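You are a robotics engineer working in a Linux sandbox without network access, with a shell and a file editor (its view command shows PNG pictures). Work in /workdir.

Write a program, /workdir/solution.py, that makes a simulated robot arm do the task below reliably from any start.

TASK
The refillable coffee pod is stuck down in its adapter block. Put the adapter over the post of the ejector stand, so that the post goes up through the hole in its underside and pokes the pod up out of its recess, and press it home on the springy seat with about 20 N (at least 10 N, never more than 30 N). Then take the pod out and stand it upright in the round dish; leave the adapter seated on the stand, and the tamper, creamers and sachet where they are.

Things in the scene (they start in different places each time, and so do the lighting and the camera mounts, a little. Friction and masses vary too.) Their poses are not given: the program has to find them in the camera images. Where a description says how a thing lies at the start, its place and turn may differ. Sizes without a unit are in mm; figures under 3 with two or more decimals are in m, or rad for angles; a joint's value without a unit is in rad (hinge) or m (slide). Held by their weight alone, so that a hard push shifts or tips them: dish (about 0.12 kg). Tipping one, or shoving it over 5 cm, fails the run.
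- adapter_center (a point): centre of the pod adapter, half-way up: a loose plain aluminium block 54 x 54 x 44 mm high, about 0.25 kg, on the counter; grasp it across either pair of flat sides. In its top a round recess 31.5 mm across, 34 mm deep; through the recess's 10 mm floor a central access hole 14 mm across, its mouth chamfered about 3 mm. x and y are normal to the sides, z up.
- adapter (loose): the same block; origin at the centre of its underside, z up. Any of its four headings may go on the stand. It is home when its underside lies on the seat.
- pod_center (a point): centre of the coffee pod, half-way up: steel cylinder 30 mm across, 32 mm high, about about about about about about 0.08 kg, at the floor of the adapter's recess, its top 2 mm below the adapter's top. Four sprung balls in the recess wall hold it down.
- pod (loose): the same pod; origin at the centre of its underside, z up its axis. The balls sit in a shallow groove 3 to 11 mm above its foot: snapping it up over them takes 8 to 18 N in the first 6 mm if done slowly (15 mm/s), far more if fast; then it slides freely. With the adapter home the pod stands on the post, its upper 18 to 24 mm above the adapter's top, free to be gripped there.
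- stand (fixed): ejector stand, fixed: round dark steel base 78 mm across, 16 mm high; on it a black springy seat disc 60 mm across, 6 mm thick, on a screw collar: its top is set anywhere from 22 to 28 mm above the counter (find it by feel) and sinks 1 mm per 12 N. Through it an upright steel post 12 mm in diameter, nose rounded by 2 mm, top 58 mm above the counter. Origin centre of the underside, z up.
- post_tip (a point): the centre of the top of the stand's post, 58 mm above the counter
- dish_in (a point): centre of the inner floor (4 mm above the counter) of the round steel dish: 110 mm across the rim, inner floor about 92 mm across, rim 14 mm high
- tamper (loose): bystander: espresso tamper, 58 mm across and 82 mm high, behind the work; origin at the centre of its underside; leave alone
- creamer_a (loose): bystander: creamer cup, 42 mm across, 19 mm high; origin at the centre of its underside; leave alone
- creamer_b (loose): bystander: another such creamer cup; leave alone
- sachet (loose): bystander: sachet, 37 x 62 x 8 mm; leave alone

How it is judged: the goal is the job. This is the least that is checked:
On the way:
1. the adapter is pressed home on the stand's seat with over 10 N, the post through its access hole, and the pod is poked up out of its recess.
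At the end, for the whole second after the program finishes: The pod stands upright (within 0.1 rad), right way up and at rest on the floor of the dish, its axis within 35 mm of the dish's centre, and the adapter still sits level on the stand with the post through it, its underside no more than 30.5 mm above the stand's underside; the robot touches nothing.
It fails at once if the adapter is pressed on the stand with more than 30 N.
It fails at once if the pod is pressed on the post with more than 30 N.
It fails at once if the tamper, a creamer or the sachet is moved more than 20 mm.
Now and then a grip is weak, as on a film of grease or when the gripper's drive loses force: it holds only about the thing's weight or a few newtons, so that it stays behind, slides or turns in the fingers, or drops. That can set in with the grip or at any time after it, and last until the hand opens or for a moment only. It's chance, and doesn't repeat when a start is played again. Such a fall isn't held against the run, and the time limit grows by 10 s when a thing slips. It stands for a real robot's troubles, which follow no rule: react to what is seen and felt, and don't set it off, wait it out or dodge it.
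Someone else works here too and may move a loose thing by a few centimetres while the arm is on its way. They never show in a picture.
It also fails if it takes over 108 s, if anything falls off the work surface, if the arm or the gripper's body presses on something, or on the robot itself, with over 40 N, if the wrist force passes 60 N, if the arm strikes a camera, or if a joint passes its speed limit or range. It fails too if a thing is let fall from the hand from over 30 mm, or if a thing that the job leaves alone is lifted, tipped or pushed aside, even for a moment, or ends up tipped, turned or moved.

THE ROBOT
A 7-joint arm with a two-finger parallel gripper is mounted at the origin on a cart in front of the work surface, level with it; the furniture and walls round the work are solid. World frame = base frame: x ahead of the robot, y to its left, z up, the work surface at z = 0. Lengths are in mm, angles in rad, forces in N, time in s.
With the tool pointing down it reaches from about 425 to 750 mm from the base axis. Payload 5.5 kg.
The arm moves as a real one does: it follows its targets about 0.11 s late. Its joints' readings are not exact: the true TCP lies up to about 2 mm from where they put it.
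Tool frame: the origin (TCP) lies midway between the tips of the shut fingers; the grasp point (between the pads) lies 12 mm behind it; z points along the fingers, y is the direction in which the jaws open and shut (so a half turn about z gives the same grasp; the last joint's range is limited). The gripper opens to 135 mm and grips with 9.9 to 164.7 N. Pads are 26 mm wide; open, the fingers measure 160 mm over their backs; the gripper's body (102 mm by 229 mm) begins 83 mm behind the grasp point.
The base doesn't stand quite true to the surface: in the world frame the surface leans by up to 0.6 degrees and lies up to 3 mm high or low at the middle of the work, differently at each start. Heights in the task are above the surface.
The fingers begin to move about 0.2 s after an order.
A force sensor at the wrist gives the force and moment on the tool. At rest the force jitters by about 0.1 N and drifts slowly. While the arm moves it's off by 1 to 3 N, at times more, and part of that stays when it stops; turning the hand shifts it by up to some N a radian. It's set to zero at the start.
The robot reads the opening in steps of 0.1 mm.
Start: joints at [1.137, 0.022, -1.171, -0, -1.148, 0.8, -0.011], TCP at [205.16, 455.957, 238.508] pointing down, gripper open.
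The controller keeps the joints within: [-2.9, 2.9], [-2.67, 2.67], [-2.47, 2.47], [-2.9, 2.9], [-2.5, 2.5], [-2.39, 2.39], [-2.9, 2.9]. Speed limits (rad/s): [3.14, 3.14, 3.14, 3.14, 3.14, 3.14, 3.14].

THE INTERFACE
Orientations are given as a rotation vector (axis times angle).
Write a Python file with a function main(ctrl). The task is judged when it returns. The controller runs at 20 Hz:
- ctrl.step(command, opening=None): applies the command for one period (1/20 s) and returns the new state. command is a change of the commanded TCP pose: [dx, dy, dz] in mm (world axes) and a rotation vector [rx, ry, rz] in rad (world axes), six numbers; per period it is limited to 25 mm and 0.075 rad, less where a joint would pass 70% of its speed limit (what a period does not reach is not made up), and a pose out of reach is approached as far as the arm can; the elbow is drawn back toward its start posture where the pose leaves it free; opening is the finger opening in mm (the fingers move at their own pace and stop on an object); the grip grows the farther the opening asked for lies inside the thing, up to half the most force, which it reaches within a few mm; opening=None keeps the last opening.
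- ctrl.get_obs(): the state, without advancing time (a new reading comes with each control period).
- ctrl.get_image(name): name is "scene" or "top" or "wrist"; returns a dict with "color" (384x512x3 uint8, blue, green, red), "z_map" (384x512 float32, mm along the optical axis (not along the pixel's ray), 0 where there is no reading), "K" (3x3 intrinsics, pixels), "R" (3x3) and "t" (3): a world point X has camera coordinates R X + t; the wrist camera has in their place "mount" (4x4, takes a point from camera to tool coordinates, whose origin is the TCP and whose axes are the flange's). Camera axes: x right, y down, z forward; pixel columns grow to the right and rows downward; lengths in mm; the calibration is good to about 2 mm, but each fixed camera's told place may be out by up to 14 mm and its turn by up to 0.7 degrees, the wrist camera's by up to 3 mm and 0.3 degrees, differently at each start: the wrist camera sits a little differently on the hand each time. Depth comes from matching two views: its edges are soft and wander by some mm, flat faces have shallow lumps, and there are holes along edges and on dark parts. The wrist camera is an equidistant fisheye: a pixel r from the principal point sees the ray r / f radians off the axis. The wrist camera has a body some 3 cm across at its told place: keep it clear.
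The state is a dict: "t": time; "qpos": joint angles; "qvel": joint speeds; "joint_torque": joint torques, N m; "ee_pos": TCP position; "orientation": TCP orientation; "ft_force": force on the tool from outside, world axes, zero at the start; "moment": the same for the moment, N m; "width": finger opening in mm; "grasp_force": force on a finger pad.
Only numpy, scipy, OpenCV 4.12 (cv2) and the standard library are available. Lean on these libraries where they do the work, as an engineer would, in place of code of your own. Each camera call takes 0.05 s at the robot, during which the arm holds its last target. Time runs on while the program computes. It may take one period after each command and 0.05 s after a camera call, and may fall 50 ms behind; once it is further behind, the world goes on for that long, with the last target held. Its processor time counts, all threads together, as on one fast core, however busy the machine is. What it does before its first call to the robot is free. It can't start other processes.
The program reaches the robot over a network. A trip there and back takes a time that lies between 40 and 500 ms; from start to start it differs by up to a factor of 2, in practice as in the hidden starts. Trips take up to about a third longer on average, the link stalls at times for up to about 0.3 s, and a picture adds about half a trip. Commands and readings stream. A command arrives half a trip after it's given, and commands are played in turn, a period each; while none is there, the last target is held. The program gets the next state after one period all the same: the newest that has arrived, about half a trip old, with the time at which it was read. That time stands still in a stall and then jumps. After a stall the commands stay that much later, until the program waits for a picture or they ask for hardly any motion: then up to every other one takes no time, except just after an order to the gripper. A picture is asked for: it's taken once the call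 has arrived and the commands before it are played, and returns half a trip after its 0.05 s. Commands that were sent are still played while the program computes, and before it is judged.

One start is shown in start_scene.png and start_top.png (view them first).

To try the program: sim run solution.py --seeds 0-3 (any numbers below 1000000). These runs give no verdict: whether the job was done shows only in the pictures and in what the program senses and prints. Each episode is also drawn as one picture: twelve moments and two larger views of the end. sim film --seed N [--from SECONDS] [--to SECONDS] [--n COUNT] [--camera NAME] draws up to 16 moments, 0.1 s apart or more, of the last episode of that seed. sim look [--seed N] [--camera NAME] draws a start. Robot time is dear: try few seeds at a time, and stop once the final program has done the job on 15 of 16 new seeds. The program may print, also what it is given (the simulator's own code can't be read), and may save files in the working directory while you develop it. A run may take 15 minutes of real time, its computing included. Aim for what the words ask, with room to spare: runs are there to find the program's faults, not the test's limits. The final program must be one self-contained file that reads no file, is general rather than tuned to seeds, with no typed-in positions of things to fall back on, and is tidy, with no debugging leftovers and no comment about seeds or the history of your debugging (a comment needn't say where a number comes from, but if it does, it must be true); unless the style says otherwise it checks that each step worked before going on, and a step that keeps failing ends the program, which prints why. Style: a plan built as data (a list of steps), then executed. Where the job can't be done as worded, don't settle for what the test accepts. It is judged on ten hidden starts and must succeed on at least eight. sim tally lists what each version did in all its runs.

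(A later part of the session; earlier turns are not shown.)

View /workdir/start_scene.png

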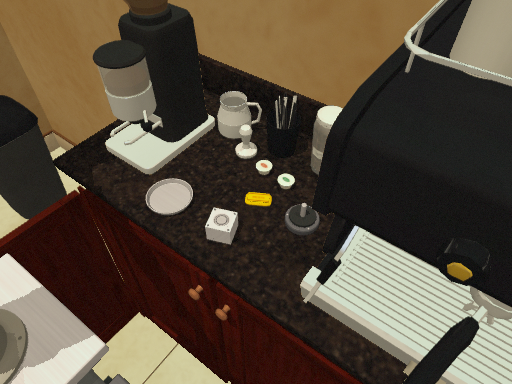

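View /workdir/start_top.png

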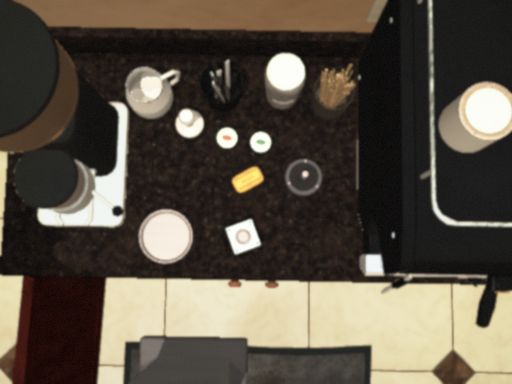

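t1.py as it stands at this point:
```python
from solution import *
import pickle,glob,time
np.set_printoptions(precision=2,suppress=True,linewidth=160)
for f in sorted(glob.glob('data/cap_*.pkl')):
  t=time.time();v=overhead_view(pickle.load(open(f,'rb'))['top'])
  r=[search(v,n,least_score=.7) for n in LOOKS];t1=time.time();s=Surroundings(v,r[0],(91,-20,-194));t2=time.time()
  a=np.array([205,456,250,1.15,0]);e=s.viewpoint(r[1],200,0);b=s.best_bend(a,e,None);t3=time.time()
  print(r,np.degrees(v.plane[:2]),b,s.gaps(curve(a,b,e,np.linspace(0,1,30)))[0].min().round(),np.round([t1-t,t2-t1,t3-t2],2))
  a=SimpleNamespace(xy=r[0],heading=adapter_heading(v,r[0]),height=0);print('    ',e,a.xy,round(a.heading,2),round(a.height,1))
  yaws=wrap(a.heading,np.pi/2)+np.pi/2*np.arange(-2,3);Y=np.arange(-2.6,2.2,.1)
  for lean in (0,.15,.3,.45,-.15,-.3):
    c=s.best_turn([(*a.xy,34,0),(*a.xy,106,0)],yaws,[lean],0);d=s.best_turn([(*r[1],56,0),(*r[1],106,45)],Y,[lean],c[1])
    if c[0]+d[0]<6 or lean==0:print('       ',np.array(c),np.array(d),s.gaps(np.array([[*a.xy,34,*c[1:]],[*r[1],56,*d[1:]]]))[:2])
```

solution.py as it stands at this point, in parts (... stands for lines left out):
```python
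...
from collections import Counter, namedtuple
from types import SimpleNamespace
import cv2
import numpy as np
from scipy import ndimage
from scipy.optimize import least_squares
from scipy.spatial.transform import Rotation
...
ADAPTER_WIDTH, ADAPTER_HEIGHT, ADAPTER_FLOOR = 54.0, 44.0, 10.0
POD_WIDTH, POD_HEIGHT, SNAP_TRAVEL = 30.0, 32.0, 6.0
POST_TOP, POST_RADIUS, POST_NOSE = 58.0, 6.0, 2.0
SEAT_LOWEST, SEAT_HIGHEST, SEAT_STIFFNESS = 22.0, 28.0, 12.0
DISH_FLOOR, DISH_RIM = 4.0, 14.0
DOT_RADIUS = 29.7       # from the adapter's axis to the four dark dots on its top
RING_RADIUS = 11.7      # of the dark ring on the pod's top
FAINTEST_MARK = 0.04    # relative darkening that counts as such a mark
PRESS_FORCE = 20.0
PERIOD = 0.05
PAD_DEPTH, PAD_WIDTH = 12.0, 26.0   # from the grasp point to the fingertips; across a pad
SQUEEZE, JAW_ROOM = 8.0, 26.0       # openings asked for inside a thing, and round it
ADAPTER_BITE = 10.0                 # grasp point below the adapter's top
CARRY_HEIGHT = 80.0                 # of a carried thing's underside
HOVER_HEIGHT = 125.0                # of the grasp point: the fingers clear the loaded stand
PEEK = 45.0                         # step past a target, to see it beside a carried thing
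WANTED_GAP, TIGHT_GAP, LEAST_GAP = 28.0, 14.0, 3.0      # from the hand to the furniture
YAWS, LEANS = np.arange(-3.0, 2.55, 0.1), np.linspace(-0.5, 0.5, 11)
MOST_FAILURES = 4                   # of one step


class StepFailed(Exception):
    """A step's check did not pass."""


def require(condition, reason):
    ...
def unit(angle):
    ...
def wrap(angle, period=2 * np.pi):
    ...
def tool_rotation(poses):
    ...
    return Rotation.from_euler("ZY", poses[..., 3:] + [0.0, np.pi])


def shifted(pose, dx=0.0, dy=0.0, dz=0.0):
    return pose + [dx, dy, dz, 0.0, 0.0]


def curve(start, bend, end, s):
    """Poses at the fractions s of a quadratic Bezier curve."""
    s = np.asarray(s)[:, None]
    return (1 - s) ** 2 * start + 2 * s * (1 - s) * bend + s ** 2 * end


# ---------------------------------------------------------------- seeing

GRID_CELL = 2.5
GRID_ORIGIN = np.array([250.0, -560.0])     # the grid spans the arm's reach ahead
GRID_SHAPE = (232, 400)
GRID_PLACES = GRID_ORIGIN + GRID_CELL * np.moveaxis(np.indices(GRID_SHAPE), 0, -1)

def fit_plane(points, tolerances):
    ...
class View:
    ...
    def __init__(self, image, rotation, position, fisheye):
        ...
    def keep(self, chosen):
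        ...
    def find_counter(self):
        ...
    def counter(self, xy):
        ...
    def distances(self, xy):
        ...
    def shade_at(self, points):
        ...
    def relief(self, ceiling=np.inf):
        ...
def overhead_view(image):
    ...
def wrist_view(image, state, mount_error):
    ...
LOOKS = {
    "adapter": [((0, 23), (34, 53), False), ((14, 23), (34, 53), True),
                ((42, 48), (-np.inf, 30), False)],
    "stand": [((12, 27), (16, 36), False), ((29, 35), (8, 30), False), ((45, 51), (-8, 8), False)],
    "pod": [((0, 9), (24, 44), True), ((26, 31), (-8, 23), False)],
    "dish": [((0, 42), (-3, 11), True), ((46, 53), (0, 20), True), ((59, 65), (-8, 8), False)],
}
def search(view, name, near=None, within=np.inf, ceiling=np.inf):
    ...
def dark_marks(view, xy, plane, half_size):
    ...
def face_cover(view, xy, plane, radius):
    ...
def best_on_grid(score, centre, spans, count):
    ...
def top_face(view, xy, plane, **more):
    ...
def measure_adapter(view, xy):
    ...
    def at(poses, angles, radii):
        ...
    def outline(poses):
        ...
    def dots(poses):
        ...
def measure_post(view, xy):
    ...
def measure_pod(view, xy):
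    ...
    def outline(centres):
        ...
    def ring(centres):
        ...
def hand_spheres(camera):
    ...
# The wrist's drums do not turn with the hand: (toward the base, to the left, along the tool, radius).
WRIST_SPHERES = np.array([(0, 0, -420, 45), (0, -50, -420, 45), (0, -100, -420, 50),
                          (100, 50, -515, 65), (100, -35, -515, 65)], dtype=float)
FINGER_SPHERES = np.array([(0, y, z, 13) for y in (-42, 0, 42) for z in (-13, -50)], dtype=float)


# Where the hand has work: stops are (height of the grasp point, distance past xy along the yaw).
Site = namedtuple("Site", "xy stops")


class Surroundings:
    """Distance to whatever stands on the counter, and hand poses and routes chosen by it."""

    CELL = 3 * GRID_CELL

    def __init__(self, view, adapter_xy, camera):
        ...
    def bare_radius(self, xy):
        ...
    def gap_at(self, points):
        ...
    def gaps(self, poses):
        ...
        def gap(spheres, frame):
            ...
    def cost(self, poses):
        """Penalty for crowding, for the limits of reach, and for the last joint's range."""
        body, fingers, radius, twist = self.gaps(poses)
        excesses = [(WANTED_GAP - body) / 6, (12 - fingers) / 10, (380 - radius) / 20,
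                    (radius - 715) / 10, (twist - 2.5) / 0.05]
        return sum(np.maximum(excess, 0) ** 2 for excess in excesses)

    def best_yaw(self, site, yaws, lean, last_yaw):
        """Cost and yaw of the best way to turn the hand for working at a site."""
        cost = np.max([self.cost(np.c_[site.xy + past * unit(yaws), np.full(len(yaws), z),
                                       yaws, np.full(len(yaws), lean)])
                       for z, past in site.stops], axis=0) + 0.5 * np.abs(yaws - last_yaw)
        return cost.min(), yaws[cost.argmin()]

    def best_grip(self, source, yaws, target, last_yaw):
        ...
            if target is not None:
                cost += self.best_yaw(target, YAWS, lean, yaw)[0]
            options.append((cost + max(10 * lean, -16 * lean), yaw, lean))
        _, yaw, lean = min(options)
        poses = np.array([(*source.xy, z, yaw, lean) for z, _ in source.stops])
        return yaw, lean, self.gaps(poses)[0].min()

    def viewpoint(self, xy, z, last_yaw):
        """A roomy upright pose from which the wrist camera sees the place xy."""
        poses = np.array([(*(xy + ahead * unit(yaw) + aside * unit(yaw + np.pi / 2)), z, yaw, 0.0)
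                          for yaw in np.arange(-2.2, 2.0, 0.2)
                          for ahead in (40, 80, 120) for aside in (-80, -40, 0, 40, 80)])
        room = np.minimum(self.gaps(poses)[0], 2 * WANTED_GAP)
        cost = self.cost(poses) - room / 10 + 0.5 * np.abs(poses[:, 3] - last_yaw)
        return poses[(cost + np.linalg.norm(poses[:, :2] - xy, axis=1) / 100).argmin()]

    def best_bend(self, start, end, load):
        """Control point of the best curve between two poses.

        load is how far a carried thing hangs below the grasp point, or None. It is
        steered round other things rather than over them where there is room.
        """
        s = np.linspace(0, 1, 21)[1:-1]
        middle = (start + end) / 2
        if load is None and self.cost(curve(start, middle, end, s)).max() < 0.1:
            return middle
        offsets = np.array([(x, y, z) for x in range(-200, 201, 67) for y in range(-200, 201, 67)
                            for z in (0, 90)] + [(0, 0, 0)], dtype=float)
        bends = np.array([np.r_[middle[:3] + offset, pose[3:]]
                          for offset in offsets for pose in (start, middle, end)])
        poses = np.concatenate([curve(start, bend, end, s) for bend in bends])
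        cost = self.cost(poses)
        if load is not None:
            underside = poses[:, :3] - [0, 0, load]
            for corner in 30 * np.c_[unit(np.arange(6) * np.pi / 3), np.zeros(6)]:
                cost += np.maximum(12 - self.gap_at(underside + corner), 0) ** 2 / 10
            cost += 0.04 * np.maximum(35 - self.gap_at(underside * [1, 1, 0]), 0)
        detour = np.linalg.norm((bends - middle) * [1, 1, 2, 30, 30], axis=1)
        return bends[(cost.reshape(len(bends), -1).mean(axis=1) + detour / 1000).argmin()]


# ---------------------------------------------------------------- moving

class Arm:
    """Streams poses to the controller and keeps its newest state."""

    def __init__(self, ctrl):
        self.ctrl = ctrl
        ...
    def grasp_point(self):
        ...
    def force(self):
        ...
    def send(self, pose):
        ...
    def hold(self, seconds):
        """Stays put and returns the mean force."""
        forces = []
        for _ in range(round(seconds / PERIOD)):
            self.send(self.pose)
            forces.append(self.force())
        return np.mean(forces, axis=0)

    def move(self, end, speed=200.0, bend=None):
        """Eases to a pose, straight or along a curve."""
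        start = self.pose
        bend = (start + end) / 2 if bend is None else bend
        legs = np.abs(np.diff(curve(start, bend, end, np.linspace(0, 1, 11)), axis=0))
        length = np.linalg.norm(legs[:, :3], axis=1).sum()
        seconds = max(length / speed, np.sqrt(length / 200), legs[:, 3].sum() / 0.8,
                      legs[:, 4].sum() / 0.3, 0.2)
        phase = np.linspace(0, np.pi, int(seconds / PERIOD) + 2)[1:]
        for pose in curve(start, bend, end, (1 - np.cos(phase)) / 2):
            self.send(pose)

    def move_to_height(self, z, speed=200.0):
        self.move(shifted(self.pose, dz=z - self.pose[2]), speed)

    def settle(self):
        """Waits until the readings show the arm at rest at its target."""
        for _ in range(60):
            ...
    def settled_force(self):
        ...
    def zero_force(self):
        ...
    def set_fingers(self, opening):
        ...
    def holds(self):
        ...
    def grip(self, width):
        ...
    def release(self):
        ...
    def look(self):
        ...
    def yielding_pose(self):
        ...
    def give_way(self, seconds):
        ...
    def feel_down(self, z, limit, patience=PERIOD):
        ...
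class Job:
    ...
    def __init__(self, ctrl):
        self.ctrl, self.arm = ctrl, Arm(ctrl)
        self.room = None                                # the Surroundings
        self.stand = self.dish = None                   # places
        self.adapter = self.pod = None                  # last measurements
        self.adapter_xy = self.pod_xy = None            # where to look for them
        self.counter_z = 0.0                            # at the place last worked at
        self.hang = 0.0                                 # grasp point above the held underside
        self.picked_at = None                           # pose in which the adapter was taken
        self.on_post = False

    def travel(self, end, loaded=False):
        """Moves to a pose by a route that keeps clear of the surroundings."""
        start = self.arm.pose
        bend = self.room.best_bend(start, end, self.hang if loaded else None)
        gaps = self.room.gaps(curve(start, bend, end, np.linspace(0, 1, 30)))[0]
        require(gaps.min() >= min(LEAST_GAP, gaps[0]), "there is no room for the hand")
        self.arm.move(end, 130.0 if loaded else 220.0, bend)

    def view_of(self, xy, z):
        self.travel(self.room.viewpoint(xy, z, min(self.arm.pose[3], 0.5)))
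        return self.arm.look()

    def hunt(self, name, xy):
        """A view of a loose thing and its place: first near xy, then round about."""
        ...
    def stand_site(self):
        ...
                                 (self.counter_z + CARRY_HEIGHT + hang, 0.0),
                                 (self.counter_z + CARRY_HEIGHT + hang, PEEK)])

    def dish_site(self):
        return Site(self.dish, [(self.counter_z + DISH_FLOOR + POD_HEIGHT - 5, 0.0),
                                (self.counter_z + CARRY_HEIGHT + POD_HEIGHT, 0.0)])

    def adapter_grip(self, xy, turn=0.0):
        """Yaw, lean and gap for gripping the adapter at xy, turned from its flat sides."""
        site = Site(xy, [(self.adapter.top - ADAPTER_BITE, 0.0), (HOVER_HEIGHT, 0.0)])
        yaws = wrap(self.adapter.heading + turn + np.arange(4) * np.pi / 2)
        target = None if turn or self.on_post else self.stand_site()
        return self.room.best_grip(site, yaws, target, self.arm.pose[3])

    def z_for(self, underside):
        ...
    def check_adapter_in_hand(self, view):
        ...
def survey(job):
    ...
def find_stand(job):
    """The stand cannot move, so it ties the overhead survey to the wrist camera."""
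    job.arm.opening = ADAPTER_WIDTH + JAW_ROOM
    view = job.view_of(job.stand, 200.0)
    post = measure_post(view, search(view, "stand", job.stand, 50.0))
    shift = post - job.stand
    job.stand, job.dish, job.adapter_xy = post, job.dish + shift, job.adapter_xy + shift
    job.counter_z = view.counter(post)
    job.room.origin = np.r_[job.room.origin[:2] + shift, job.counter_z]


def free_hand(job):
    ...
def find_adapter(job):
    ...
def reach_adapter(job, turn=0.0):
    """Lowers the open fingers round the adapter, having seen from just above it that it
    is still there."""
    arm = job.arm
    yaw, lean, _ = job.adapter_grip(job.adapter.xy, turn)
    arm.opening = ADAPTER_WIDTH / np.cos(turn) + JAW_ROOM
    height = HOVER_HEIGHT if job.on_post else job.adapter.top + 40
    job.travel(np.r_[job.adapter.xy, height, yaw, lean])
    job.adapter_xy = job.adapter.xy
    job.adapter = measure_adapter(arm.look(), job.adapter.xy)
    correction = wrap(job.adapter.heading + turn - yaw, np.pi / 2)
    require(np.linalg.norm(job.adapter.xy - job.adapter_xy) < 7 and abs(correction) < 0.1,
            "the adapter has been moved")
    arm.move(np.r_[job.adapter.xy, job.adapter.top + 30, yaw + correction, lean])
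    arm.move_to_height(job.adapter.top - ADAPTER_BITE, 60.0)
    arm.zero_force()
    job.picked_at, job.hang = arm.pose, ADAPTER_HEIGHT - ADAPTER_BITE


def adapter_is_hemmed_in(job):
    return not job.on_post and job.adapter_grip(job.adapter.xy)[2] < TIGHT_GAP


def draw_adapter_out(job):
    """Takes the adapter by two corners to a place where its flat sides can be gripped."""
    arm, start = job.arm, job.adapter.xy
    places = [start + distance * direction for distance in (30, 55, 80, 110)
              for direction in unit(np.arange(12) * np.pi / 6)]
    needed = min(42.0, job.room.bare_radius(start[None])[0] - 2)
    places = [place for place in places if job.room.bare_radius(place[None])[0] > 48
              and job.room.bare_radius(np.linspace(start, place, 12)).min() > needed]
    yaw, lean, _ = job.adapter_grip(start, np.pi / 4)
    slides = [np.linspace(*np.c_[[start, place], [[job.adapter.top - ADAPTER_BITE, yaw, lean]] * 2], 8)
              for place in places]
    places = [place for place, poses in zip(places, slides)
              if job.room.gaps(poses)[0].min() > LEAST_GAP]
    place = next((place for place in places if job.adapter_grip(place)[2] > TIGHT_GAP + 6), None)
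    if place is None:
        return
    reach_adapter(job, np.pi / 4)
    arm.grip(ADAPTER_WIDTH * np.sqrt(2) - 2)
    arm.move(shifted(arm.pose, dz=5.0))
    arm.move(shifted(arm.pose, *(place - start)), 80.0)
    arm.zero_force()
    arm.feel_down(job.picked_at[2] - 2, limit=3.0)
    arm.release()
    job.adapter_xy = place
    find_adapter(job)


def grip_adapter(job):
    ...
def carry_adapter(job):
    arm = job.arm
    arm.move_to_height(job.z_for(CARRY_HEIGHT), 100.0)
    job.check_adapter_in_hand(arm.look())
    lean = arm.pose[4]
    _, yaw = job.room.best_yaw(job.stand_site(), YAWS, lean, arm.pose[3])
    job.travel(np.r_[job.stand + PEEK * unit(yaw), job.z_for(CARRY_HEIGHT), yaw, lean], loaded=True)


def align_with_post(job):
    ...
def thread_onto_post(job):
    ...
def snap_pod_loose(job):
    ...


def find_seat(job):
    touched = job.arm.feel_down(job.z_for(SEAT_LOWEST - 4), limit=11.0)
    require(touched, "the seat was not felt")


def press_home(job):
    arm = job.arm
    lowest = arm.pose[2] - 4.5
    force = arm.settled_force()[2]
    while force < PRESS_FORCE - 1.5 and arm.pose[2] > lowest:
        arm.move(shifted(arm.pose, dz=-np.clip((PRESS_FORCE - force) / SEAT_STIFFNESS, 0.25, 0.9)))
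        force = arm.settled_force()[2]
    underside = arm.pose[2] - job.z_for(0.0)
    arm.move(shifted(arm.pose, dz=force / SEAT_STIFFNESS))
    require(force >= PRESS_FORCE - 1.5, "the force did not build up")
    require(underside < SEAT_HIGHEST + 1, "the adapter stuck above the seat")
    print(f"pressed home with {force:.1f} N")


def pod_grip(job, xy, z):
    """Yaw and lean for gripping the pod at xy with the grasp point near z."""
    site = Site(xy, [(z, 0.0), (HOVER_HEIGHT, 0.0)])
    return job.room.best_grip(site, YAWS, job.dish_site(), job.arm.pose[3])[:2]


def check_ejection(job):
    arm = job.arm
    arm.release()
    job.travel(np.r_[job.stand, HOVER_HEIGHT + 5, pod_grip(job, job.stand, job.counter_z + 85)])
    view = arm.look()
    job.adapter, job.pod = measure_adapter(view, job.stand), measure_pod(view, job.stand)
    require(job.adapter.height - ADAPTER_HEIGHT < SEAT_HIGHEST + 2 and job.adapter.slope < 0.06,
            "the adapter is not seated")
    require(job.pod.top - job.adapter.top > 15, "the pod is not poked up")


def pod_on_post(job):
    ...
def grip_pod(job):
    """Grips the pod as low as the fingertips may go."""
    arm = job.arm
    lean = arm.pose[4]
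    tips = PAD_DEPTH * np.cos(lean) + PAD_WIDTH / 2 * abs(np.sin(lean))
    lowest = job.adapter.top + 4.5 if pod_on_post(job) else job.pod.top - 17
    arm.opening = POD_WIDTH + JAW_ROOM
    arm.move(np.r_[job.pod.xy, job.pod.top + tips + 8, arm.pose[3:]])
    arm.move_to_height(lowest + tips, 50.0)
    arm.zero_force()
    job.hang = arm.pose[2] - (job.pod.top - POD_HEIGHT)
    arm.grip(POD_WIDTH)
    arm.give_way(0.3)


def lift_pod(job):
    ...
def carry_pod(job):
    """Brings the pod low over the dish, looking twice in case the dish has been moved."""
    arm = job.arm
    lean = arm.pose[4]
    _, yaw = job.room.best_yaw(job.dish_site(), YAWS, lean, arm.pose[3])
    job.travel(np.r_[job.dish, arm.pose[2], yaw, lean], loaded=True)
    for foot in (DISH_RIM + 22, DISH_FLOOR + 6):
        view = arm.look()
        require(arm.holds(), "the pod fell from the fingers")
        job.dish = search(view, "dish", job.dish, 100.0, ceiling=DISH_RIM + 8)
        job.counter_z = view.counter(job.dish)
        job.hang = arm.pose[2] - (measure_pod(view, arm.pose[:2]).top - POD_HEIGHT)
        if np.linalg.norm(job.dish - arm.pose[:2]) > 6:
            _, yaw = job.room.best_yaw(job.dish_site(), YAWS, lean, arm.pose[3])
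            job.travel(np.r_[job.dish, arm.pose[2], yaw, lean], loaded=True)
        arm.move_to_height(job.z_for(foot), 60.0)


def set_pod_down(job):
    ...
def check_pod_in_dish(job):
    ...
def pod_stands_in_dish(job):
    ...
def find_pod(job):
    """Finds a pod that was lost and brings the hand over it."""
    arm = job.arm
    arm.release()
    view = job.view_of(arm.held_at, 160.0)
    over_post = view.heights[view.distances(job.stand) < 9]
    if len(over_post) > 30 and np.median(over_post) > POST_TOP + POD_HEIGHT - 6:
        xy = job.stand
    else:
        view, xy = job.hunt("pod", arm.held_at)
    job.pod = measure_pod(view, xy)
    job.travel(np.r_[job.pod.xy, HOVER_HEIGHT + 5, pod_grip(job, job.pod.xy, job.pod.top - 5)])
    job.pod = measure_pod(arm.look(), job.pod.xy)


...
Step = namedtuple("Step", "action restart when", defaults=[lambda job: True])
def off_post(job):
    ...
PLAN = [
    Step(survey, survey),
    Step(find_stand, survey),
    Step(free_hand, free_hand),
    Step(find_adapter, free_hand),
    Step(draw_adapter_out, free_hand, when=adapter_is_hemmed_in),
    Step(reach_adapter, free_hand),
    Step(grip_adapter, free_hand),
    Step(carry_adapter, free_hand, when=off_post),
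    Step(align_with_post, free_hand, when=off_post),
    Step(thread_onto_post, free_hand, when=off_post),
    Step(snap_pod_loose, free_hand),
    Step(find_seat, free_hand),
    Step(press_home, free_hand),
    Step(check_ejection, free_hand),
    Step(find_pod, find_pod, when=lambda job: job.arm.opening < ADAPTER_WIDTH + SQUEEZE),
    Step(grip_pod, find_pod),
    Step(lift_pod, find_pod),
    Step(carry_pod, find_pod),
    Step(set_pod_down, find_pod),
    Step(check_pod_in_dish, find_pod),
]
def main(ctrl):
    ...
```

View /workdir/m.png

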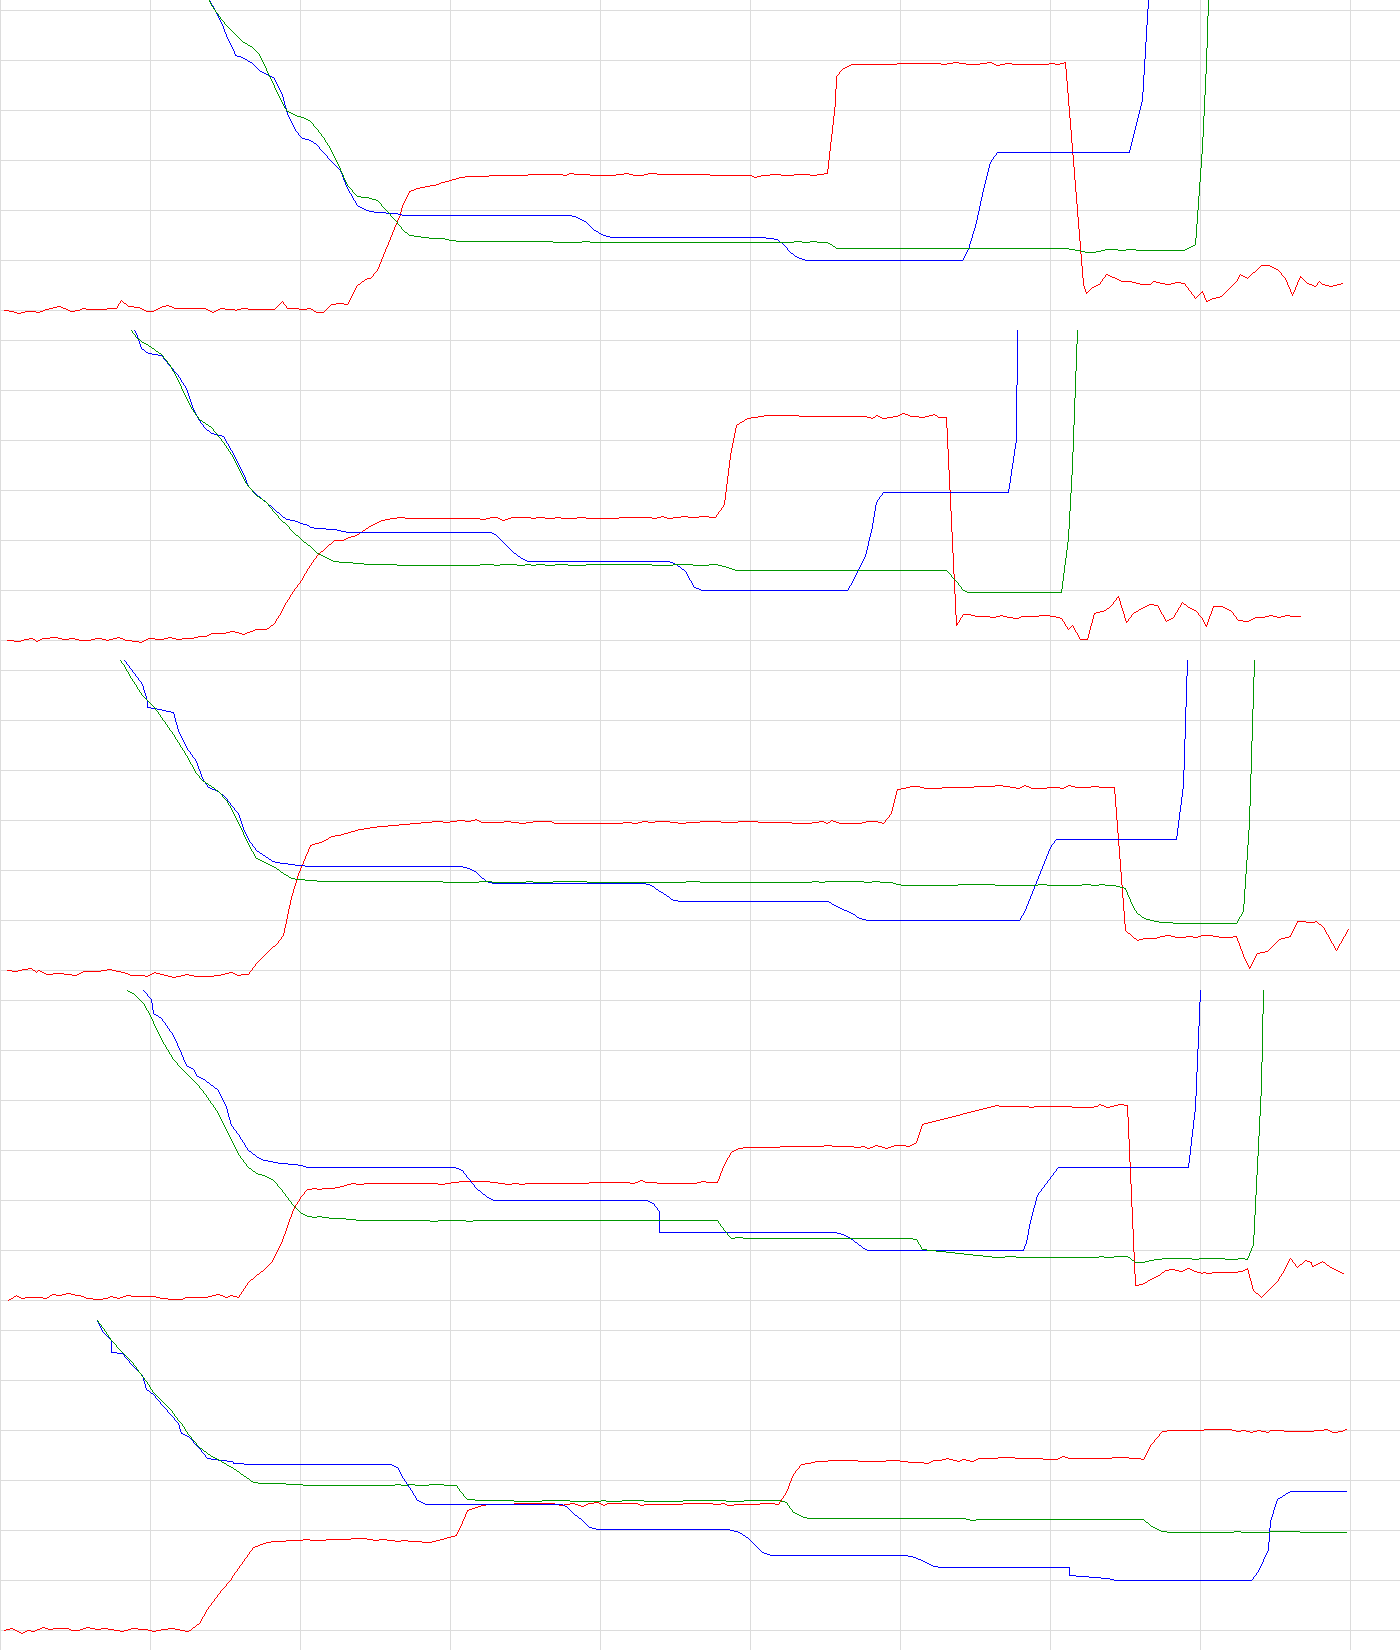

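```bash
cd /workdir; cat > t5.py <<'E'
from solution import *
import pickle
np.set_printoptions(precision=2,suppress=True,linewidth=180)
for f,t0,t1 in [('15131467',31,39),('14889782',29.5,37.2),('14920371',43.4,53),('14907012',33,43.3),('14726007',24,33.2)]:
    log,ims=pickle.load(open(f'data/run_{f}.pkl','rb'));print(f)
    for n,im,o in ims:
        if n=='wrist' and t0<o['t']<t1:
            v=wrist_view(im,o,np.zeros(3));a=measure_adapter(v,o['ee_pos'][:2]);p=measure_pod(v,a.xy);print('  %.1f under %.2f podtop %.2f diff %.2f'%(o['t'],a.height-44,p.height,90-(p.top-a.top)-44),o['ft_force'],o['ee_pos'])
log,ims=pickle.load(open(f'data/run_15131467.pkl','rb'));c=np.cumsum([l[0][:3] for l in log],0)+[0,0,238]
for l,cc in zip(log,c):
    o=l[2]
    if 31<o['t']<32.3 or 34.1<o['t']<34.8 or 35.4<o['t']<36.5:print('%.2f'%o['t'],cc[2].round(2),o['ee_pos'],o['ft_force'],o['joint_torque'],o['width'])
E
python3 t5.py
```

```text
15131467
  32.6 under 21.60 podtop 90.70 diff 20.90 [-4.8   4.7  11.49] [ 474.01 -262.33   46.11]
  34.0 under 21.54 podtop 90.71 diff 20.84 [-4.82  4.58 11.4 ] [ 474.01 -262.33   46.11]
  35.2 under 21.48 podtop 90.71 diff 20.77 [-8.08  7.6  22.62] [ 474.01 -262.31   45.98]
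  38.9 under 22.49 podtop 90.62 diff 21.87 [2.66 5.1  0.2 ] [ 475.29 -261.14  118.59]
14889782
  31.1 under 21.81 podtop 90.57 diff 21.25 [-0.37 -0.62  9.17] [570.91   8.92  45.24]
  32.3 under 21.81 podtop 90.57 diff 21.25 [-0.2  -0.72  9.27] [570.91   8.93  45.25]
  33.5 under 21.73 podtop 90.54 diff 21.20 [-2.14 -1.83 19.45] [570.91   8.91  45.14]
  37.1 under 22.33 podtop 90.56 diff 21.78 [-1.28 -3.08 -0.52] [571.24  10.68 118.8 ]
14920371
  44.9 under 21.98 podtop 91.12 diff 20.87 [  6.85 -12.28   9.41] [544.18 -16.83  45.83]
  46.1 under 21.98 podtop 91.14 diff 20.84 [  6.81 -12.16   9.26] [544.17 -16.82  45.82]
  47.4 under 21.95 podtop 91.10 diff 20.85 [  6.85 -11.97   9.27] [544.17 -16.82  45.82]
  48.6 under 21.93 podtop 91.16 diff 20.77 [ 6.31 -8.11 12.91] [544.2  -16.92  45.77]
  52.9 under 21.87 podtop 91.10 diff 20.76 [ 4.33 -6.56 -0.28] [548.1  -18.63 118.87]
14907012
Traceback (most recent call last):
  File "/workdir/t5.py", line 8, in <module>
    v=wrist_view(im,o,np.zeros(3));a=measure_adapter(v,o['ee_pos'][:2]);p=measure_pod(v,a.xy);print('  %.1f under %.2f podtop %.2f diff %.2f'%(o['t'],a.height-44,p.height,90-(p.top-a.top)-44),o['ft_force'],o['ee_pos'])
                                     ~~~~~~~~~~~~~~~^^^^^^^^^^^^^^^^^^^
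  File "/workdir/solution.py", line 263, in measure_adapter
    require(outline(pose) > 0.4, "the adapter's top is not in view")
    ~~~~~~~^^^^^^^^^^^^^^^^^^^^^^^^^^^^^^^^^^^^^^^^^^^^^^^^^^^^^^^^^
  File "/workdir/solution.py", line 46, in require
    raise StepFailed(reason)
solution.StepFailed: the adapter's top is not in view
```

```bash
cd /workdir; python3 - <<'E'
s=open('solution.py').read()
def between(a,b,new):
    global s
    i=s.index(a);j=s.index(b,i);s=s[:i]+new+s[j:]
between('def curve(','# ---------------------------------------------------------------- seeing','''def curve(controls, count):
    """Poses along the cubic Bezier curves with the given four control poses."""
    s = np.linspace(0, 1, count)[:, None]
    return np.hstack([(1 - s) ** 3, 3 * s * (1 - s) ** 2, 3 * s ** 2 * (1 - s), s ** 3]) @ controls


''')
between('    def best_yaw(','    def viewpoint(','''    def site_costs(self, site, yaws, leans=LEANS):
        """The cost of working at a site, for each lean (rows) and yaw (columns)."""
        lean, yaw = (grid.ravel() for grid in np.meshgrid(leans, yaws, indexing="ij"))
        costs = [self.cost(np.c_[site.xy + past * unit(yaw), np.full(len(yaw), z), yaw, lean])
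                 for z, past in site.stops]
        return np.max(costs, axis=0).reshape(len(leans), len(yaws))

    def best_yaw(self, site, pose):
        """The best yaw at a site for a hand that comes from pose and keeps its lean."""
        cost = self.site_costs(site, YAWS, [pose[4]])[0] + TURN_COST * np.abs(YAWS - pose[3])
        return YAWS[cost.argmin()]

    def best_grip(self, site, yaws, last_yaw, target_costs=None):
        """The best of the given yaws, and the best lean, for taking a thing at a site.

        To be put down level it needs the same lean at its target, hence that site's costs.
        """
        cost = self.site_costs(site, yaws) + TURN_COST / 2 * np.abs(yaws - last_yaw)
        cost += np.maximum(10 * LEANS, -16 * LEANS)[:, None]
        if target_costs is not None:
            cost += (target_costs[:, None] + TURN_COST * np.abs(yaws[:, None] - YAWS)).min(axis=2)
        row, column = np.unravel_index(cost.argmin(), cost.shape)
        poses = np.array([(*site.xy, z, yaws[column], LEANS[row]) for z, _ in site.stops])
        return Grip(cost.min(), yaws[column], LEANS[row], self.gaps(poses)[0].min())

''')
between('    def best_bend(','# ---------------------------------------------------------------- moving','''    def route_costs(self, routes, hang):
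        """The cost of each route. A thing that hangs by hang below the grasp point is kept
        level, and steered round other things rather than over them, where there is room."""
        poses = routes.reshape(-1, 5)
        cost = self.cost(poses)
        ends = routes[0, [0, -1]]
        cost += np.maximum(ends[:, 2].min() - poses[:, 2], 0) ** 2 / 4
        if hang is not None:
            underside = poses[:, :3] - [0, 0, hang]
            cost += np.maximum(40 - self.gap_at(underside + [0, 0, 10]), 0) ** 2 / 60
            cost += 0.04 * np.maximum(35 - self.gap_at(underside * [1, 1, 0]), 0)
            cost += 6 * np.abs(poses[:, 4] - ends[0, 4]) + np.abs(poses[:, 2] - ends[0, 2]) / 40
        cost = cost.reshape(len(routes), -1)[:, 1:-1]
        length = np.linalg.norm(np.diff(routes, axis=1) * [1, 1, 1, 100, 400], axis=2).sum(axis=1)
        return cost.mean(axis=1) + 0.3 * cost.max(axis=1) + length / 500

    def best_route(self, start, end, hang):
        """Poses along a clear curve from start to end, found by the cross-entropy method."""
        random = np.random.default_rng(0)
        best = np.linspace(start, end, 4)
        mean, spread = best, np.outer([0, 1, 1, 0], [110, 110, 60, 0.7, 0.3])
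        if hang is None and self.cost(curve(best, 30)).max() < 0.3:
            return curve(best, 60)
        for _ in range(7):
            tries = mean + spread * random.standard_normal((90, 4, 5))
            tries[:2] = best, mean
            elite = tries[self.route_costs(curve(tries, 22), hang).argsort()[:10]]
            best, mean, spread = elite[0], elite.mean(axis=0), 0.7 * elite.std(axis=0) + 0.25 * spread
        return curve(best, 60)


''')
between('    def move(self','    def move_to_height','''    def follow(self, route, speed):
        """Eases along a list of poses."""
        legs = np.diff(route, axis=0)
        progress = np.r_[0, np.linalg.norm(legs / [speed, speed, speed, 0.9, 0.35], axis=1).cumsum()]
        seconds = max(progress[-1], np.sqrt(np.linalg.norm(legs[:, :3], axis=1).sum() / 200), 0.2)
        phase = np.linspace(0, np.pi, int(seconds / PERIOD) + 2)[1:]
        for along in progress[-1] * (1 - np.cos(phase)) / 2:
            self.send(np.array([np.interp(along, progress, axis) for axis in route.T]))

    def move(self, end, speed=200.0):
        self.follow(np.array([self.pose, end]), speed)

''')
between('        start = self.arm.pose\n        bend = self.room','    def view_of','''        route = self.room.best_route(self.arm.pose, end, self.hang if loaded else None)
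        gaps = self.room.gaps(route)[0]
        require(gaps.min() >= min(LEAST_GAP, gaps[0]), "there is no room for the hand")
        self.arm.follow(route, 150.0 if loaded else 230.0)

''')
between('    def adapter_grip(','    def z_for','''    def adapter_grip(self, xy, turn=0.0, target_costs=None):
        """The best grip on the adapter at xy, with the jaws turned from its flat sides."""
        site = Site(xy, [(self.adapter.top - ADAPTER_BITE, 0.0), (HOVER_HEIGHT, 0.0)])
        yaws = wrap(self.adapter.heading + turn + np.arange(4) * np.pi / 2)
        return self.room.best_grip(site, yaws, self.arm.pose[3], target_costs)

    def pod_grip(self, xy, z):
        """The best grip on an upright pod at xy, with the grasp point near z."""
        site = Site(xy, [(z, 0.0), (HOVER_HEIGHT, 0.0)])
        dish_costs = self.room.site_costs(self.dish_site(), YAWS)
        return self.room.best_grip(site, YAWS, self.arm.pose[3], dish_costs)

''')
s=s.replace('''Site = namedtuple("Site", "xy stops")
''','''Site = namedtuple("Site", "xy stops")
Grip = namedtuple("Grip", "cost yaw lean gap")
''').replace('MOST_FAILURES =','TURN_COST = 1.2                     # of a radian of yaw, in the units of Surroundings.cost\nMOST_FAILURES =').replace('28.0, 14.0, 3.0','28.0, 16.0, 5.0')
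s=s.replace('''    job.room.origin = np.r_[job.room.origin[:2] + shift, job.counter_z]
''','''    job.room.origin = np.r_[job.room.origin[:2] + shift, job.counter_z]
    job.stand_costs = job.room.site_costs(job.stand_site(), YAWS)
''').replace('''        self.on_post = False

''','''        self.stand_costs = None                         # of each lean and yaw at the stand
        self.on_post = False

''')
s=s.replace('''    yaw, lean, _ = job.adapter_grip(job.adapter.xy, turn)
''','''    to_stand = not (turn or job.on_post)
    _, yaw, lean, _ = job.adapter_grip(job.adapter.xy, turn, job.stand_costs if to_stand else None)
''')
between('def adapter_is_hemmed_in','    reach_adapter(job, np.pi / 4)','''def adapter_is_hemmed_in(job):
    if job.on_post:
        return False
    gap = job.adapter_grip(job.adapter.xy, 0.0, job.stand_costs).gap
    return gap < min(TIGHT_GAP, job.adapter_grip(job.adapter.xy, np.pi / 4).gap)


def draw_adapter_out(job):
    """Takes the adapter by two corners to a place where its flat sides can be gripped."""
    arm, room, start = job.arm, job.room, job.adapter.xy
    pinch = job.adapter_grip(start, np.pi / 4)
    lane = min(42.0, room.bare_radius(start[None])[0] - 2)
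    options = []
    for step in np.concatenate([size * unit(np.arange(12) * np.pi / 6) for size in (30, 60, 90, 120)]):
        path = np.linspace(start, start + step, 12)
        poses = np.c_[path, [[job.adapter.top - ADAPTER_BITE, pinch.yaw, pinch.lean]] * len(path)]
        bare = room.bare_radius(path)
        if bare[-1] > 48 and bare.min() > lane and room.gaps(poses)[0].min() > min(pinch.gap - 2, TIGHT_GAP):
            cost = job.adapter_grip(path[-1], 0.0, job.stand_costs).cost
            options.append((cost + np.linalg.norm(step) / 100, *path[-1]))
    if not options:
        return
    place = np.array(min(options)[1:])
''')
s=s.replace('''    lean = arm.pose[4]
    _, yaw = job.room.best_yaw(job.stand_site(), YAWS, lean, arm.pose[3])
    job.travel(np.r_[job.stand + PEEK * unit(yaw), job.z_for(CARRY_HEIGHT), yaw, lean], loaded=True)''','''    yaw = job.room.best_yaw(job.stand_site(), arm.pose)
    beside_post = job.stand + PEEK * unit(yaw)
    job.travel(np.r_[beside_post, job.z_for(CARRY_HEIGHT), yaw, arm.pose[4]], loaded=True)''')
s=s.replace('_, yaw = job.room.best_yaw(job.dish_site(), YAWS, lean, arm.pose[3])','yaw = job.room.best_yaw(job.dish_site(), arm.pose)')
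between('def pod_grip(job','def check_ejection','')
s=s.replace('''    job.travel(np.r_[job.stand, HOVER_HEIGHT + 5, pod_grip(job, job.stand, job.counter_z + 85)])''','''    grip = job.pod_grip(job.stand, job.counter_z + POST_TOP + POD_HEIGHT - 5)
    job.travel(np.r_[job.stand, HOVER_HEIGHT + 5, grip.yaw, grip.lean])''')
s=s.replace('''    job.travel(np.r_[job.pod.xy, HOVER_HEIGHT + 5, pod_grip(job, job.pod.xy, job.pod.top - 5)])''','''    grip = job.pod_grip(job.pod.xy, job.pod.top - 5)
    job.travel(np.r_[job.pod.xy, HOVER_HEIGHT + 5, grip.yaw, grip.lean])''')
between('def press_home(','def check_ejection','''def press_home(job):
    """Presses in whole strokes, each a little deeper: joints that have come to rest stick,
    and would let go with a jump in force if they were simply driven on."""
    arm = job.arm
    bottom = arm.pose[2]
    force = arm.settled_force()[2]
    for aim in (PRESS_FORCE - 4, *[PRESS_FORCE] * 4):
        if force > PRESS_FORCE - 3:
            break
        bottom -= np.clip((aim - force) / SEAT_STIFFNESS, 0.0, 0.7)
        arm.move_to_height(bottom + 4.5, 12.0)
        arm.move_to_height(bottom, 6.0)
        force = arm.settled_force()[2]
        print("        stroke", round(bottom - job.z_for(0.0), 2), round(force, 1))
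    arm.move_to_height(bottom + 2.5, 8.0)
    require(force > PRESS_FORCE - 3, "the force did not build up")
    require(bottom < job.z_for(SEAT_HIGHEST + 1), "the adapter stuck above the seat")
    print(f"pressed home with {force:.1f} N")


''')
open('solution.py','w').write(s)
r=open('rec.py').read()
i=r.index('_tr=Job');j=r.index('_J=[]')
r=r[:i]+'''_mv=Arm.follow
def _m(arm,route,speed):
    if len(route)>2:
        g=_J[0].room.gaps(route);print('        go',route[-1],'gap %.0f fing %.0f r %.0f-%.0f tw %.1f zmax %.0f lean %.2f..%.2f'%(g[0].min(),g[1].min(),g[2].min(),g[2].max(),g[3].max(),route[:,2].max(),route[:,4].min(),route[:,4].max()))
    _mv(arm,route,speed)
Arm.follow=_m
'''+r[j:]
open('rec.py','w').write(r)
E
cat > t6.py <<'E'
from solution import *
import pickle,glob,time
np.set_printoptions(precision=2,suppress=True,linewidth=160)
class FA:
    pose=np.array([205,456,250,1.15,0])
    def follow(s,route,speed):
        g=job.room.gaps(route);print('    go',route[-1],'gap %.0f (ends %.0f %.0f) fing %.0f r %.0f-%.0f tw %.1f z %.0f-%.0f lean %.2f..%.2f'%(g[0].min(),g[0][0],g[0][-1],g[1].min(),g[2].min(),g[2].max(),g[3].max(),route[:,2].min(),route[:,2].max(),route[:,4].min(),route[:,4].max()),'%.2f'%(time.time()-s.t));s.pose=route[-1];s.t=time.time()
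    def look(s):pass
for f in sorted(glob.glob('data/cap_*.pkl')):
  v=overhead_view(pickle.load(open(f,'rb'))['top'])
  job=Job.__new__(Job);job.arm=FA();job.arm.t=time.time();job.counter_z=0;job.on_post=False;job.hang=34
  A,job.stand,job.dish=[search(v,n) for n in('adapter','stand','dish')];job.room=Surroundings(v,A,(91,-20,-194));print(A,job.stand,job.dish)
  k=(v.distances(A)<44)&(abs(v.heights-44)<14)&v.bright
  job.adapter=SimpleNamespace(xy=A,top=44,heading=np.radians(cv2.minAreaRect(v.points[k,:2].astype('f4'))[2]))
  job.stand_costs=job.room.site_costs(job.stand_site(),YAWS)
  try:
    job.view_of(job.stand,200);job.view_of(A,160)
    if adapter_is_hemmed_in(job): print('    hemmed',job.adapter_grip(A,0,job.stand_costs),job.adapter_grip(A,np.pi/4));continue
    g=job.adapter_grip(A,0,job.stand_costs);job.travel(np.r_[A,84,g.yaw,g.lean]);job.arm.pose[2]=114
    y=job.room.best_yaw(job.stand_site(),job.arm.pose);job.travel(np.r_[job.stand+PEEK*unit(y),114,y,g.lean],True)
    job.arm.pose[:3]=[*job.stand,130];g=job.pod_grip(job.stand,85);job.travel(np.r_[job.stand,130,g.yaw,g.lean]);job.arm.pose[2]=112
    y=job.room.best_yaw(job.dish_site(),job.arm.pose);job.travel(np.r_[job.dish,112,y,g.lean],True)
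  except StepFailed as e: print('FAIL',e)
E
python3 t6.py
```

```text
[ 594.09 -273.64] [ 475.71 -255.  ] [ 504.67 -118.67]
    go [ 496.98 -202.58  200.      0.4     0.  ] gap 62 (ends 272 62) fing 99 r 372-537 tw 0.8 z 200-250 lean 0.00..0.00 0.37
    go [ 599.78 -184.37  160.      0.4     0.  ] gap 62 (ends 62 78) fing 97 r 537-627 tw 0.8 z 160-200 lean 0.00..0.00 0.01
    go [ 594.09 -273.64   84.      2.05    0.2 ] gap 25 (ends 78 26) fing 63 r 592-643 tw 2.4 z 84-160 lean 0.00..0.20 0.01
    go [ 456.99 -214.08  114.      2.      0.2 ] gap 41 (ends 41 106) fing 59 r 446-600 tw 2.4 z 114-114 lean 0.18..0.20 0.10
    go [ 475.71 -255.    130.      0.8     0.1 ] gap 30 (ends 65 30) fing 69 r 478-552 tw 2.4 z 130-130 lean 0.10..0.20 0.02
    go [ 504.67 -118.67  112.      0.8     0.1 ] gap 30 (ends 30 86) fing 51 r 540-662 tw 1.2 z 112-113 lean 0.09..0.10 0.10
[556.59 -72.16] [ 440. -180.] [ 641.56 -143.12]
    go [ 476.84 -164.42  200.      0.4     0.  ] gap 72 (ends 291 115) fing 103 r 371-504 tw 0.7 z 200-250 lean 0.00..0.00 0.28
    go [613.15 -71.33 160.     0.8    0.  ] gap 56 (ends 115 56) fing 75 r 504-617 tw 0.9 z 160-200 lean 0.00..0.00 0.01
    go [556.59 -72.16  84.     0.96   0.  ] gap 35 (ends 56 37) fing 62 r 561-617 tw 1.1 z 84-160 lean 0.00..0.00 0.01
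    go [ 464.31 -142.13  114.      1.      0.  ] gap 52 (ends 52 127) fing 64 r 486-561 tw 1.3 z 114-117 lean -0.00..0.00 0.10
    go [ 440.  -180.   130.    -0.8    0. ] gap 99 (ends 107 111) fing 69 r 475-475 tw 1.4 z 130-130 lean 0.00..0.00 0.02
    go [ 641.56 -143.12  112.     -0.8     0.  ] gap 75 (ends 102 75) fing 52 r 475-657 tw 0.7 z 112-113 lean 0.00..0.00 0.11
[487.5 -80. ] [ 605.   -116.25] [ 543.33 -273.33]
    go [ 657.42 -137.52  200.      0.4     0.  ] gap 28 (ends 284 77) fing 33 r 412-672 tw 0.7 z 200-251 lean -0.02..0.00 0.43
    go [ 539.92 -101.27  160.      0.4     0.  ] gap 63 (ends 77 78) fing 79 r 549-672 tw 0.6 z 160-200 lean 0.00..0.00 0.01
    go [487.5  -80.    84.     1.17   0.  ] gap 60 (ends 78 60) fing 58 r 494-549 tw 1.3 z 84-160 lean 0.00..0.00 0.01
    go [621.31 -74.31 114.     1.2    0.  ] gap 40 (ends 76 61) fing 39 r 494-626 tw 1.4 z 114-115 lean -0.00..0.01 0.10
    go [ 605.   -116.25  130.      1.6     0.1 ] gap 72 (ends 73 72) fing 69 r 609-617 tw 1.7 z 130-130 lean 0.00..0.10 0.02
    go [ 543.33 -273.33  112.      1.6     0.1 ] gap 30 (ends 62 30) fing 51 r 499-609 tw 2.0 z 112-113 lean 0.10..0.10 0.10
[ 480.   -252.03] [561.67  -2.22] [ 494.77 -104.09]
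    go [571.23 -91.15 200.    -1.     0.  ] gap 27 (ends 275 58) fing 52 r 399-578 tw 0.8 z 200-250 lean -0.00..0.02 0.38
    go [ 568.93 -242.47  160.     -1.      0.  ] gap 58 (ends 58 58) fing 100 r 578-618 tw 0.8 z 160-200 lean 0.00..0.00 0.01
    go [ 480.   -252.03   84.     -3.06    0.3 ] gap 24 (ends 58 24) fing 64 r 445-618 tw 2.4 z 84-160 lean 0.00..0.30 0.11
    go [555.87 -46.85 114.    -1.7    0.3 ] gap 24 (ends 24 70) fing 62 r 445-566 tw 2.4 z 114-118 lean 0.29..0.30 0.11
    go [561.67  -2.22 130.    -1.4    0.2 ] gap 26 (ends 28 27) fing 40 r 560-581 tw 1.5 z 130-130 lean 0.20..0.30 0.02
    go [ 494.77 -104.09  112.     -1.4     0.2 ] gap 27 (ends 27 80) fing 25 r 541-643 tw 1.3 z 112-114 lean 0.20..0.20 0.10
[ 671.6  -197.22] [537.5 -67.5] [ 462.79 -168.53]
    go [593.1  -77.93 200.     0.6    0.  ] gap 29 (ends 280 58) fing 43 r 426-598 tw 0.7 z 200-250 lean -0.00..0.02 0.34
    go [ 692.86 -144.8   160.      0.4     0.  ] gap 56 (ends 58 67) fing 27 r 598-708 tw 0.7 z 160-200 lean 0.00..0.00 0.01
    hemmed Grip(cost=np.float64(20.21534475561902), yaw=np.float64(2.319452254792094), lean=np.float64(0.20000000000000007), gap=np.float64(7.904420749734322)) Grip(cost=np.float64(5.681910512034149), yaw=np.float64(-0.03674223540025068), lean=np.float64(-0.3), gap=np.float64(23.27610900331264))
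[ 530.28 -344.17] [550.   -39.29] [ 507.5  -203.75]
    go [ 590.   -119.29  200.      0.      0.  ] gap 27 (ends 289 56) fing 47 r 406-602 tw 0.4 z 200-250 lean -0.03..0.00 0.39
    go [ 551.13 -232.97  160.      0.6     0.  ] gap 56 (ends 56 59) fing 120 r 597-602 tw 1.0 z 160-200 lean 0.00..0.00 0.01
    hemmed Grip(cost=np.float64(36.215270622342516), yaw=np.float64(0.7960707148869135), lean=np.float64(0.30000000000000004), gap=np.float64(-3.7500000000000004)) Grip(cost=np.float64(4.783199890326682), yaw=np.float64(1.5814688782843618), lean=np.float64(0.4), gap=np.float64(25.355105242014645))
[ 432.5  -343.75] [660.71 -57.5 ] [ 497.78 -120.69]
    go [ 691.97 -104.65  200.     -0.2     0.  ] gap 25 (ends 279 57) fing 40 r 417-700 tw 0.5 z 200-250 lean -0.04..0.00 0.38
    go [ 486.37 -209.97  160.      0.6     0.  ] gap 57 (ends 57 59) fing 79 r 530-700 tw 1.0 z 160-200 lean 0.00..0.00 0.01
    go [ 432.5  -343.75   84.     -0.81   -0.5 ] gap 16 (ends 59 16) fing 6 r 360-530 tw 1.0 z 84-160 lean -0.50..0.00 0.10
    go [695.13 -28.51 114.     0.7   -0.5 ] gap 16 (ends 16 20) fing 6 r 360-567 tw 1.0 z 114-122 lean -0.50..-0.49 0.11
    go [660.71 -57.5  130.     1.1    0.  ] gap 55 (ends 57 55) fing 52 r 543-663 tw 1.2 z 130-130 lean -0.50..0.00 0.02
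    go [ 497.78 -120.69  112.      1.1     0.  ] gap 43 (ends 43 109) fing 30 r 512-663 tw 1.3 z 112-114 lean -0.01..0.00 0.10
[ 436.79 -362.5 ] [603.75 -20.  ] [463.75 -86.79]
    go [ 574.23 -104.43  200.     -0.8     0.  ] gap 26 (ends 266 58) fing 53 r 389-584 tw 0.6 z 200-252 lean -0.01..0.01 0.34
    go [ 490.65 -228.72  160.      0.6     0.  ] gap 55 (ends 58 55) fing 69 r 541-584 tw 1.0 z 160-200 lean 0.00..0.00 0.01
    go [ 436.79 -362.5    84.      1.92    0.5 ] gap 28 (ends 55 28) fing 17 r 411-554 tw 2.3 z 84-160 lean 0.00..0.50 0.01
    go [620.06 -61.94 114.    -1.2    0.5 ] gap 20 (ends 28 20) fing 17 r 411-733 tw 2.3 z 114-116 lean 0.50..0.51 0.11
    go [603.75 -20.   130.    -1.1    0.2 ] gap 24 (ends 62 24) fing 47 r 647-704 tw 1.0 z 130-139 lean 0.20..0.50 0.12
    go [463.75 -86.79 112.    -1.2    0.2 ] gap 24 (ends 24 90) fing 37 r 519-656 tw 1.0 z 112-113 lean 0.20..0.20 0.10
[ 455.45 -253.57] [450. -70.] [ 607.5  -115.36]
    go [483.01 -47.41 200.     0.6    0.  ] gap 34 (ends 283 73) fing 58 r 400-500 tw 0.7 z 200-250 lean 0.00..0.00 0.26
    go [ 483.31 -224.88  160.      0.8     0.  ] gap 61 (ends 73 61) fing 72 r 485-533 tw 1.2 z 160-200 lean 0.00..0.00 0.01
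    go [ 455.45 -253.57   84.      1.16    0.1 ] gap 39 (ends 61 39) fing 68 r 519-533 tw 1.6 z 84-160 lean 0.00..0.10 0.01
    go [466.31 -28.06 114.     1.2    0.1 ] gap 37 (ends 39 37) fing 53 r 481-540 tw 1.6 z 114-115 lean 0.10..0.10 0.11
    go [450.  -70.  130.    0.4   0. ] gap 74 (ends 76 74) fing 69 r 455-469 tw 1.3 z 130-130 lean 0.00..0.10 0.02
    go [ 607.5  -115.36  112.      0.4     0.  ] gap 61 (ends 62 61) fing 51 r 455-618 tw 0.8 z 112-112 lean -0.00..0.00 0.10
[ 452.14 -235.71] [ 579.72 -224.17] [488.83 -95.33]
    go [ 612.74 -201.58  200.      0.6     0.  ] gap 35 (ends 284 60) fing 63 r 415-645 tw 0.9 z 200-250 lean 0.00..0.00 0.23
    go [ 480.01 -207.02  160.      0.8     0.  ] gap 60 (ends 60 64) fing 105 r 523-645 tw 1.2 z 160-200 lean 0.00..0.00 0.01
    go [ 452.14 -235.71   84.      1.26    0.1 ] gap 42 (ends 64 42) fing 64 r 505-523 tw 1.7 z 84-160 lean 0.00..0.10 0.01
    go [ 591.76 -180.81  114.      1.3     0.1 ] gap 37 (ends 42 59) fing 56 r 502-619 tw 1.7 z 114-114 lean 0.10..0.10 0.10
    go [ 579.72 -224.17  130.      0.5     0.  ] gap 34 (ends 53 34) fing 62 r 619-628 tw 1.6 z 130-130 lean 0.00..0.10 0.02
    go [488.83 -95.33 112.     0.5    0.  ] gap 34 (ends 34 74) fing 44 r 498-622 tw 1.0 z 112-113 lean -0.00..0.00 0.12
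[ 432.74 -257.26] [ 545.71 -221.43] [558.46 -39.04]
    go [ 582.56 -205.85  200.      0.4     0.  ] gap 35 (ends 296 81) fing 59 r 404-618 tw 0.7 z 200-250 lean 0.00..0.00 0.26
    go [ 465.75 -234.68  160.      0.6     0.  ] gap 57 (ends 81 57) fing 118 r 522-618 tw 1.1 z 160-200 lean 0.00..0.00 0.01
    go [ 432.74 -257.26   84.      0.43    0.1 ] gap 33 (ends 57 33) fing 62 r 522-528 tw 1.1 z 84-160 lean 0.00..0.10 0.01
    go [ 587.16 -203.9   114.      0.4     0.1 ] gap 33 (ends 33 70) fing 63 r 500-652 tw 0.9 z 114-119 lean 0.10..0.11 0.11
    go [ 545.71 -221.43  130.      1.3     0.  ] gap 68 (ends 69 68) fing 69 r 589-618 tw 1.7 z 130-130 lean 0.00..0.10 0.02
    go [558.46 -39.04 112.     1.3    0.  ] gap 39 (ends 64 39) fing 51 r 560-610 tw 1.7 z 112-114 lean -0.00..0.01 0.11
[ 478.97 -142.21] [ 469.25 -274.  ] [545.   -38.75]
    go [ 468.42 -217.44  200.      0.8     0.  ] gap 39 (ends 263 61) fing 82 r 381-516 tw 1.2 z 200-250 lean 0.00..0.02 0.40
    go [ 515.81 -126.63  160.      0.4     0.  ] gap 61 (ends 61 108) fing 124 r 516-531 tw 1.2 z 160-200 lean 0.00..0.00 0.01
    go [ 478.97 -142.21   84.      1.31    0.2 ] gap 97 (ends 108 102) fing 79 r 504-537 tw 1.4 z 84-160 lean 0.00..0.20 0.01
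    go [ 481.29 -230.64  114.      1.3     0.2 ] gap 73 (ends 109 73) fing 63 r 504-526 tw 1.6 z 114-115 lean 0.20..0.21 0.10
    go [ 469.25 -274.    130.      2.      0.1 ] gap 28 (ends 29 28) fing 69 r 501-529 tw 2.5 z 130-136 lean 0.10..0.20 0.12
    go [545.   -38.75 112.     1.8    0.1 ] gap 28 (ends 28 30) fing 51 r 511-547 tw 2.5 z 112-113 lean 0.10..0.10 0.13
```

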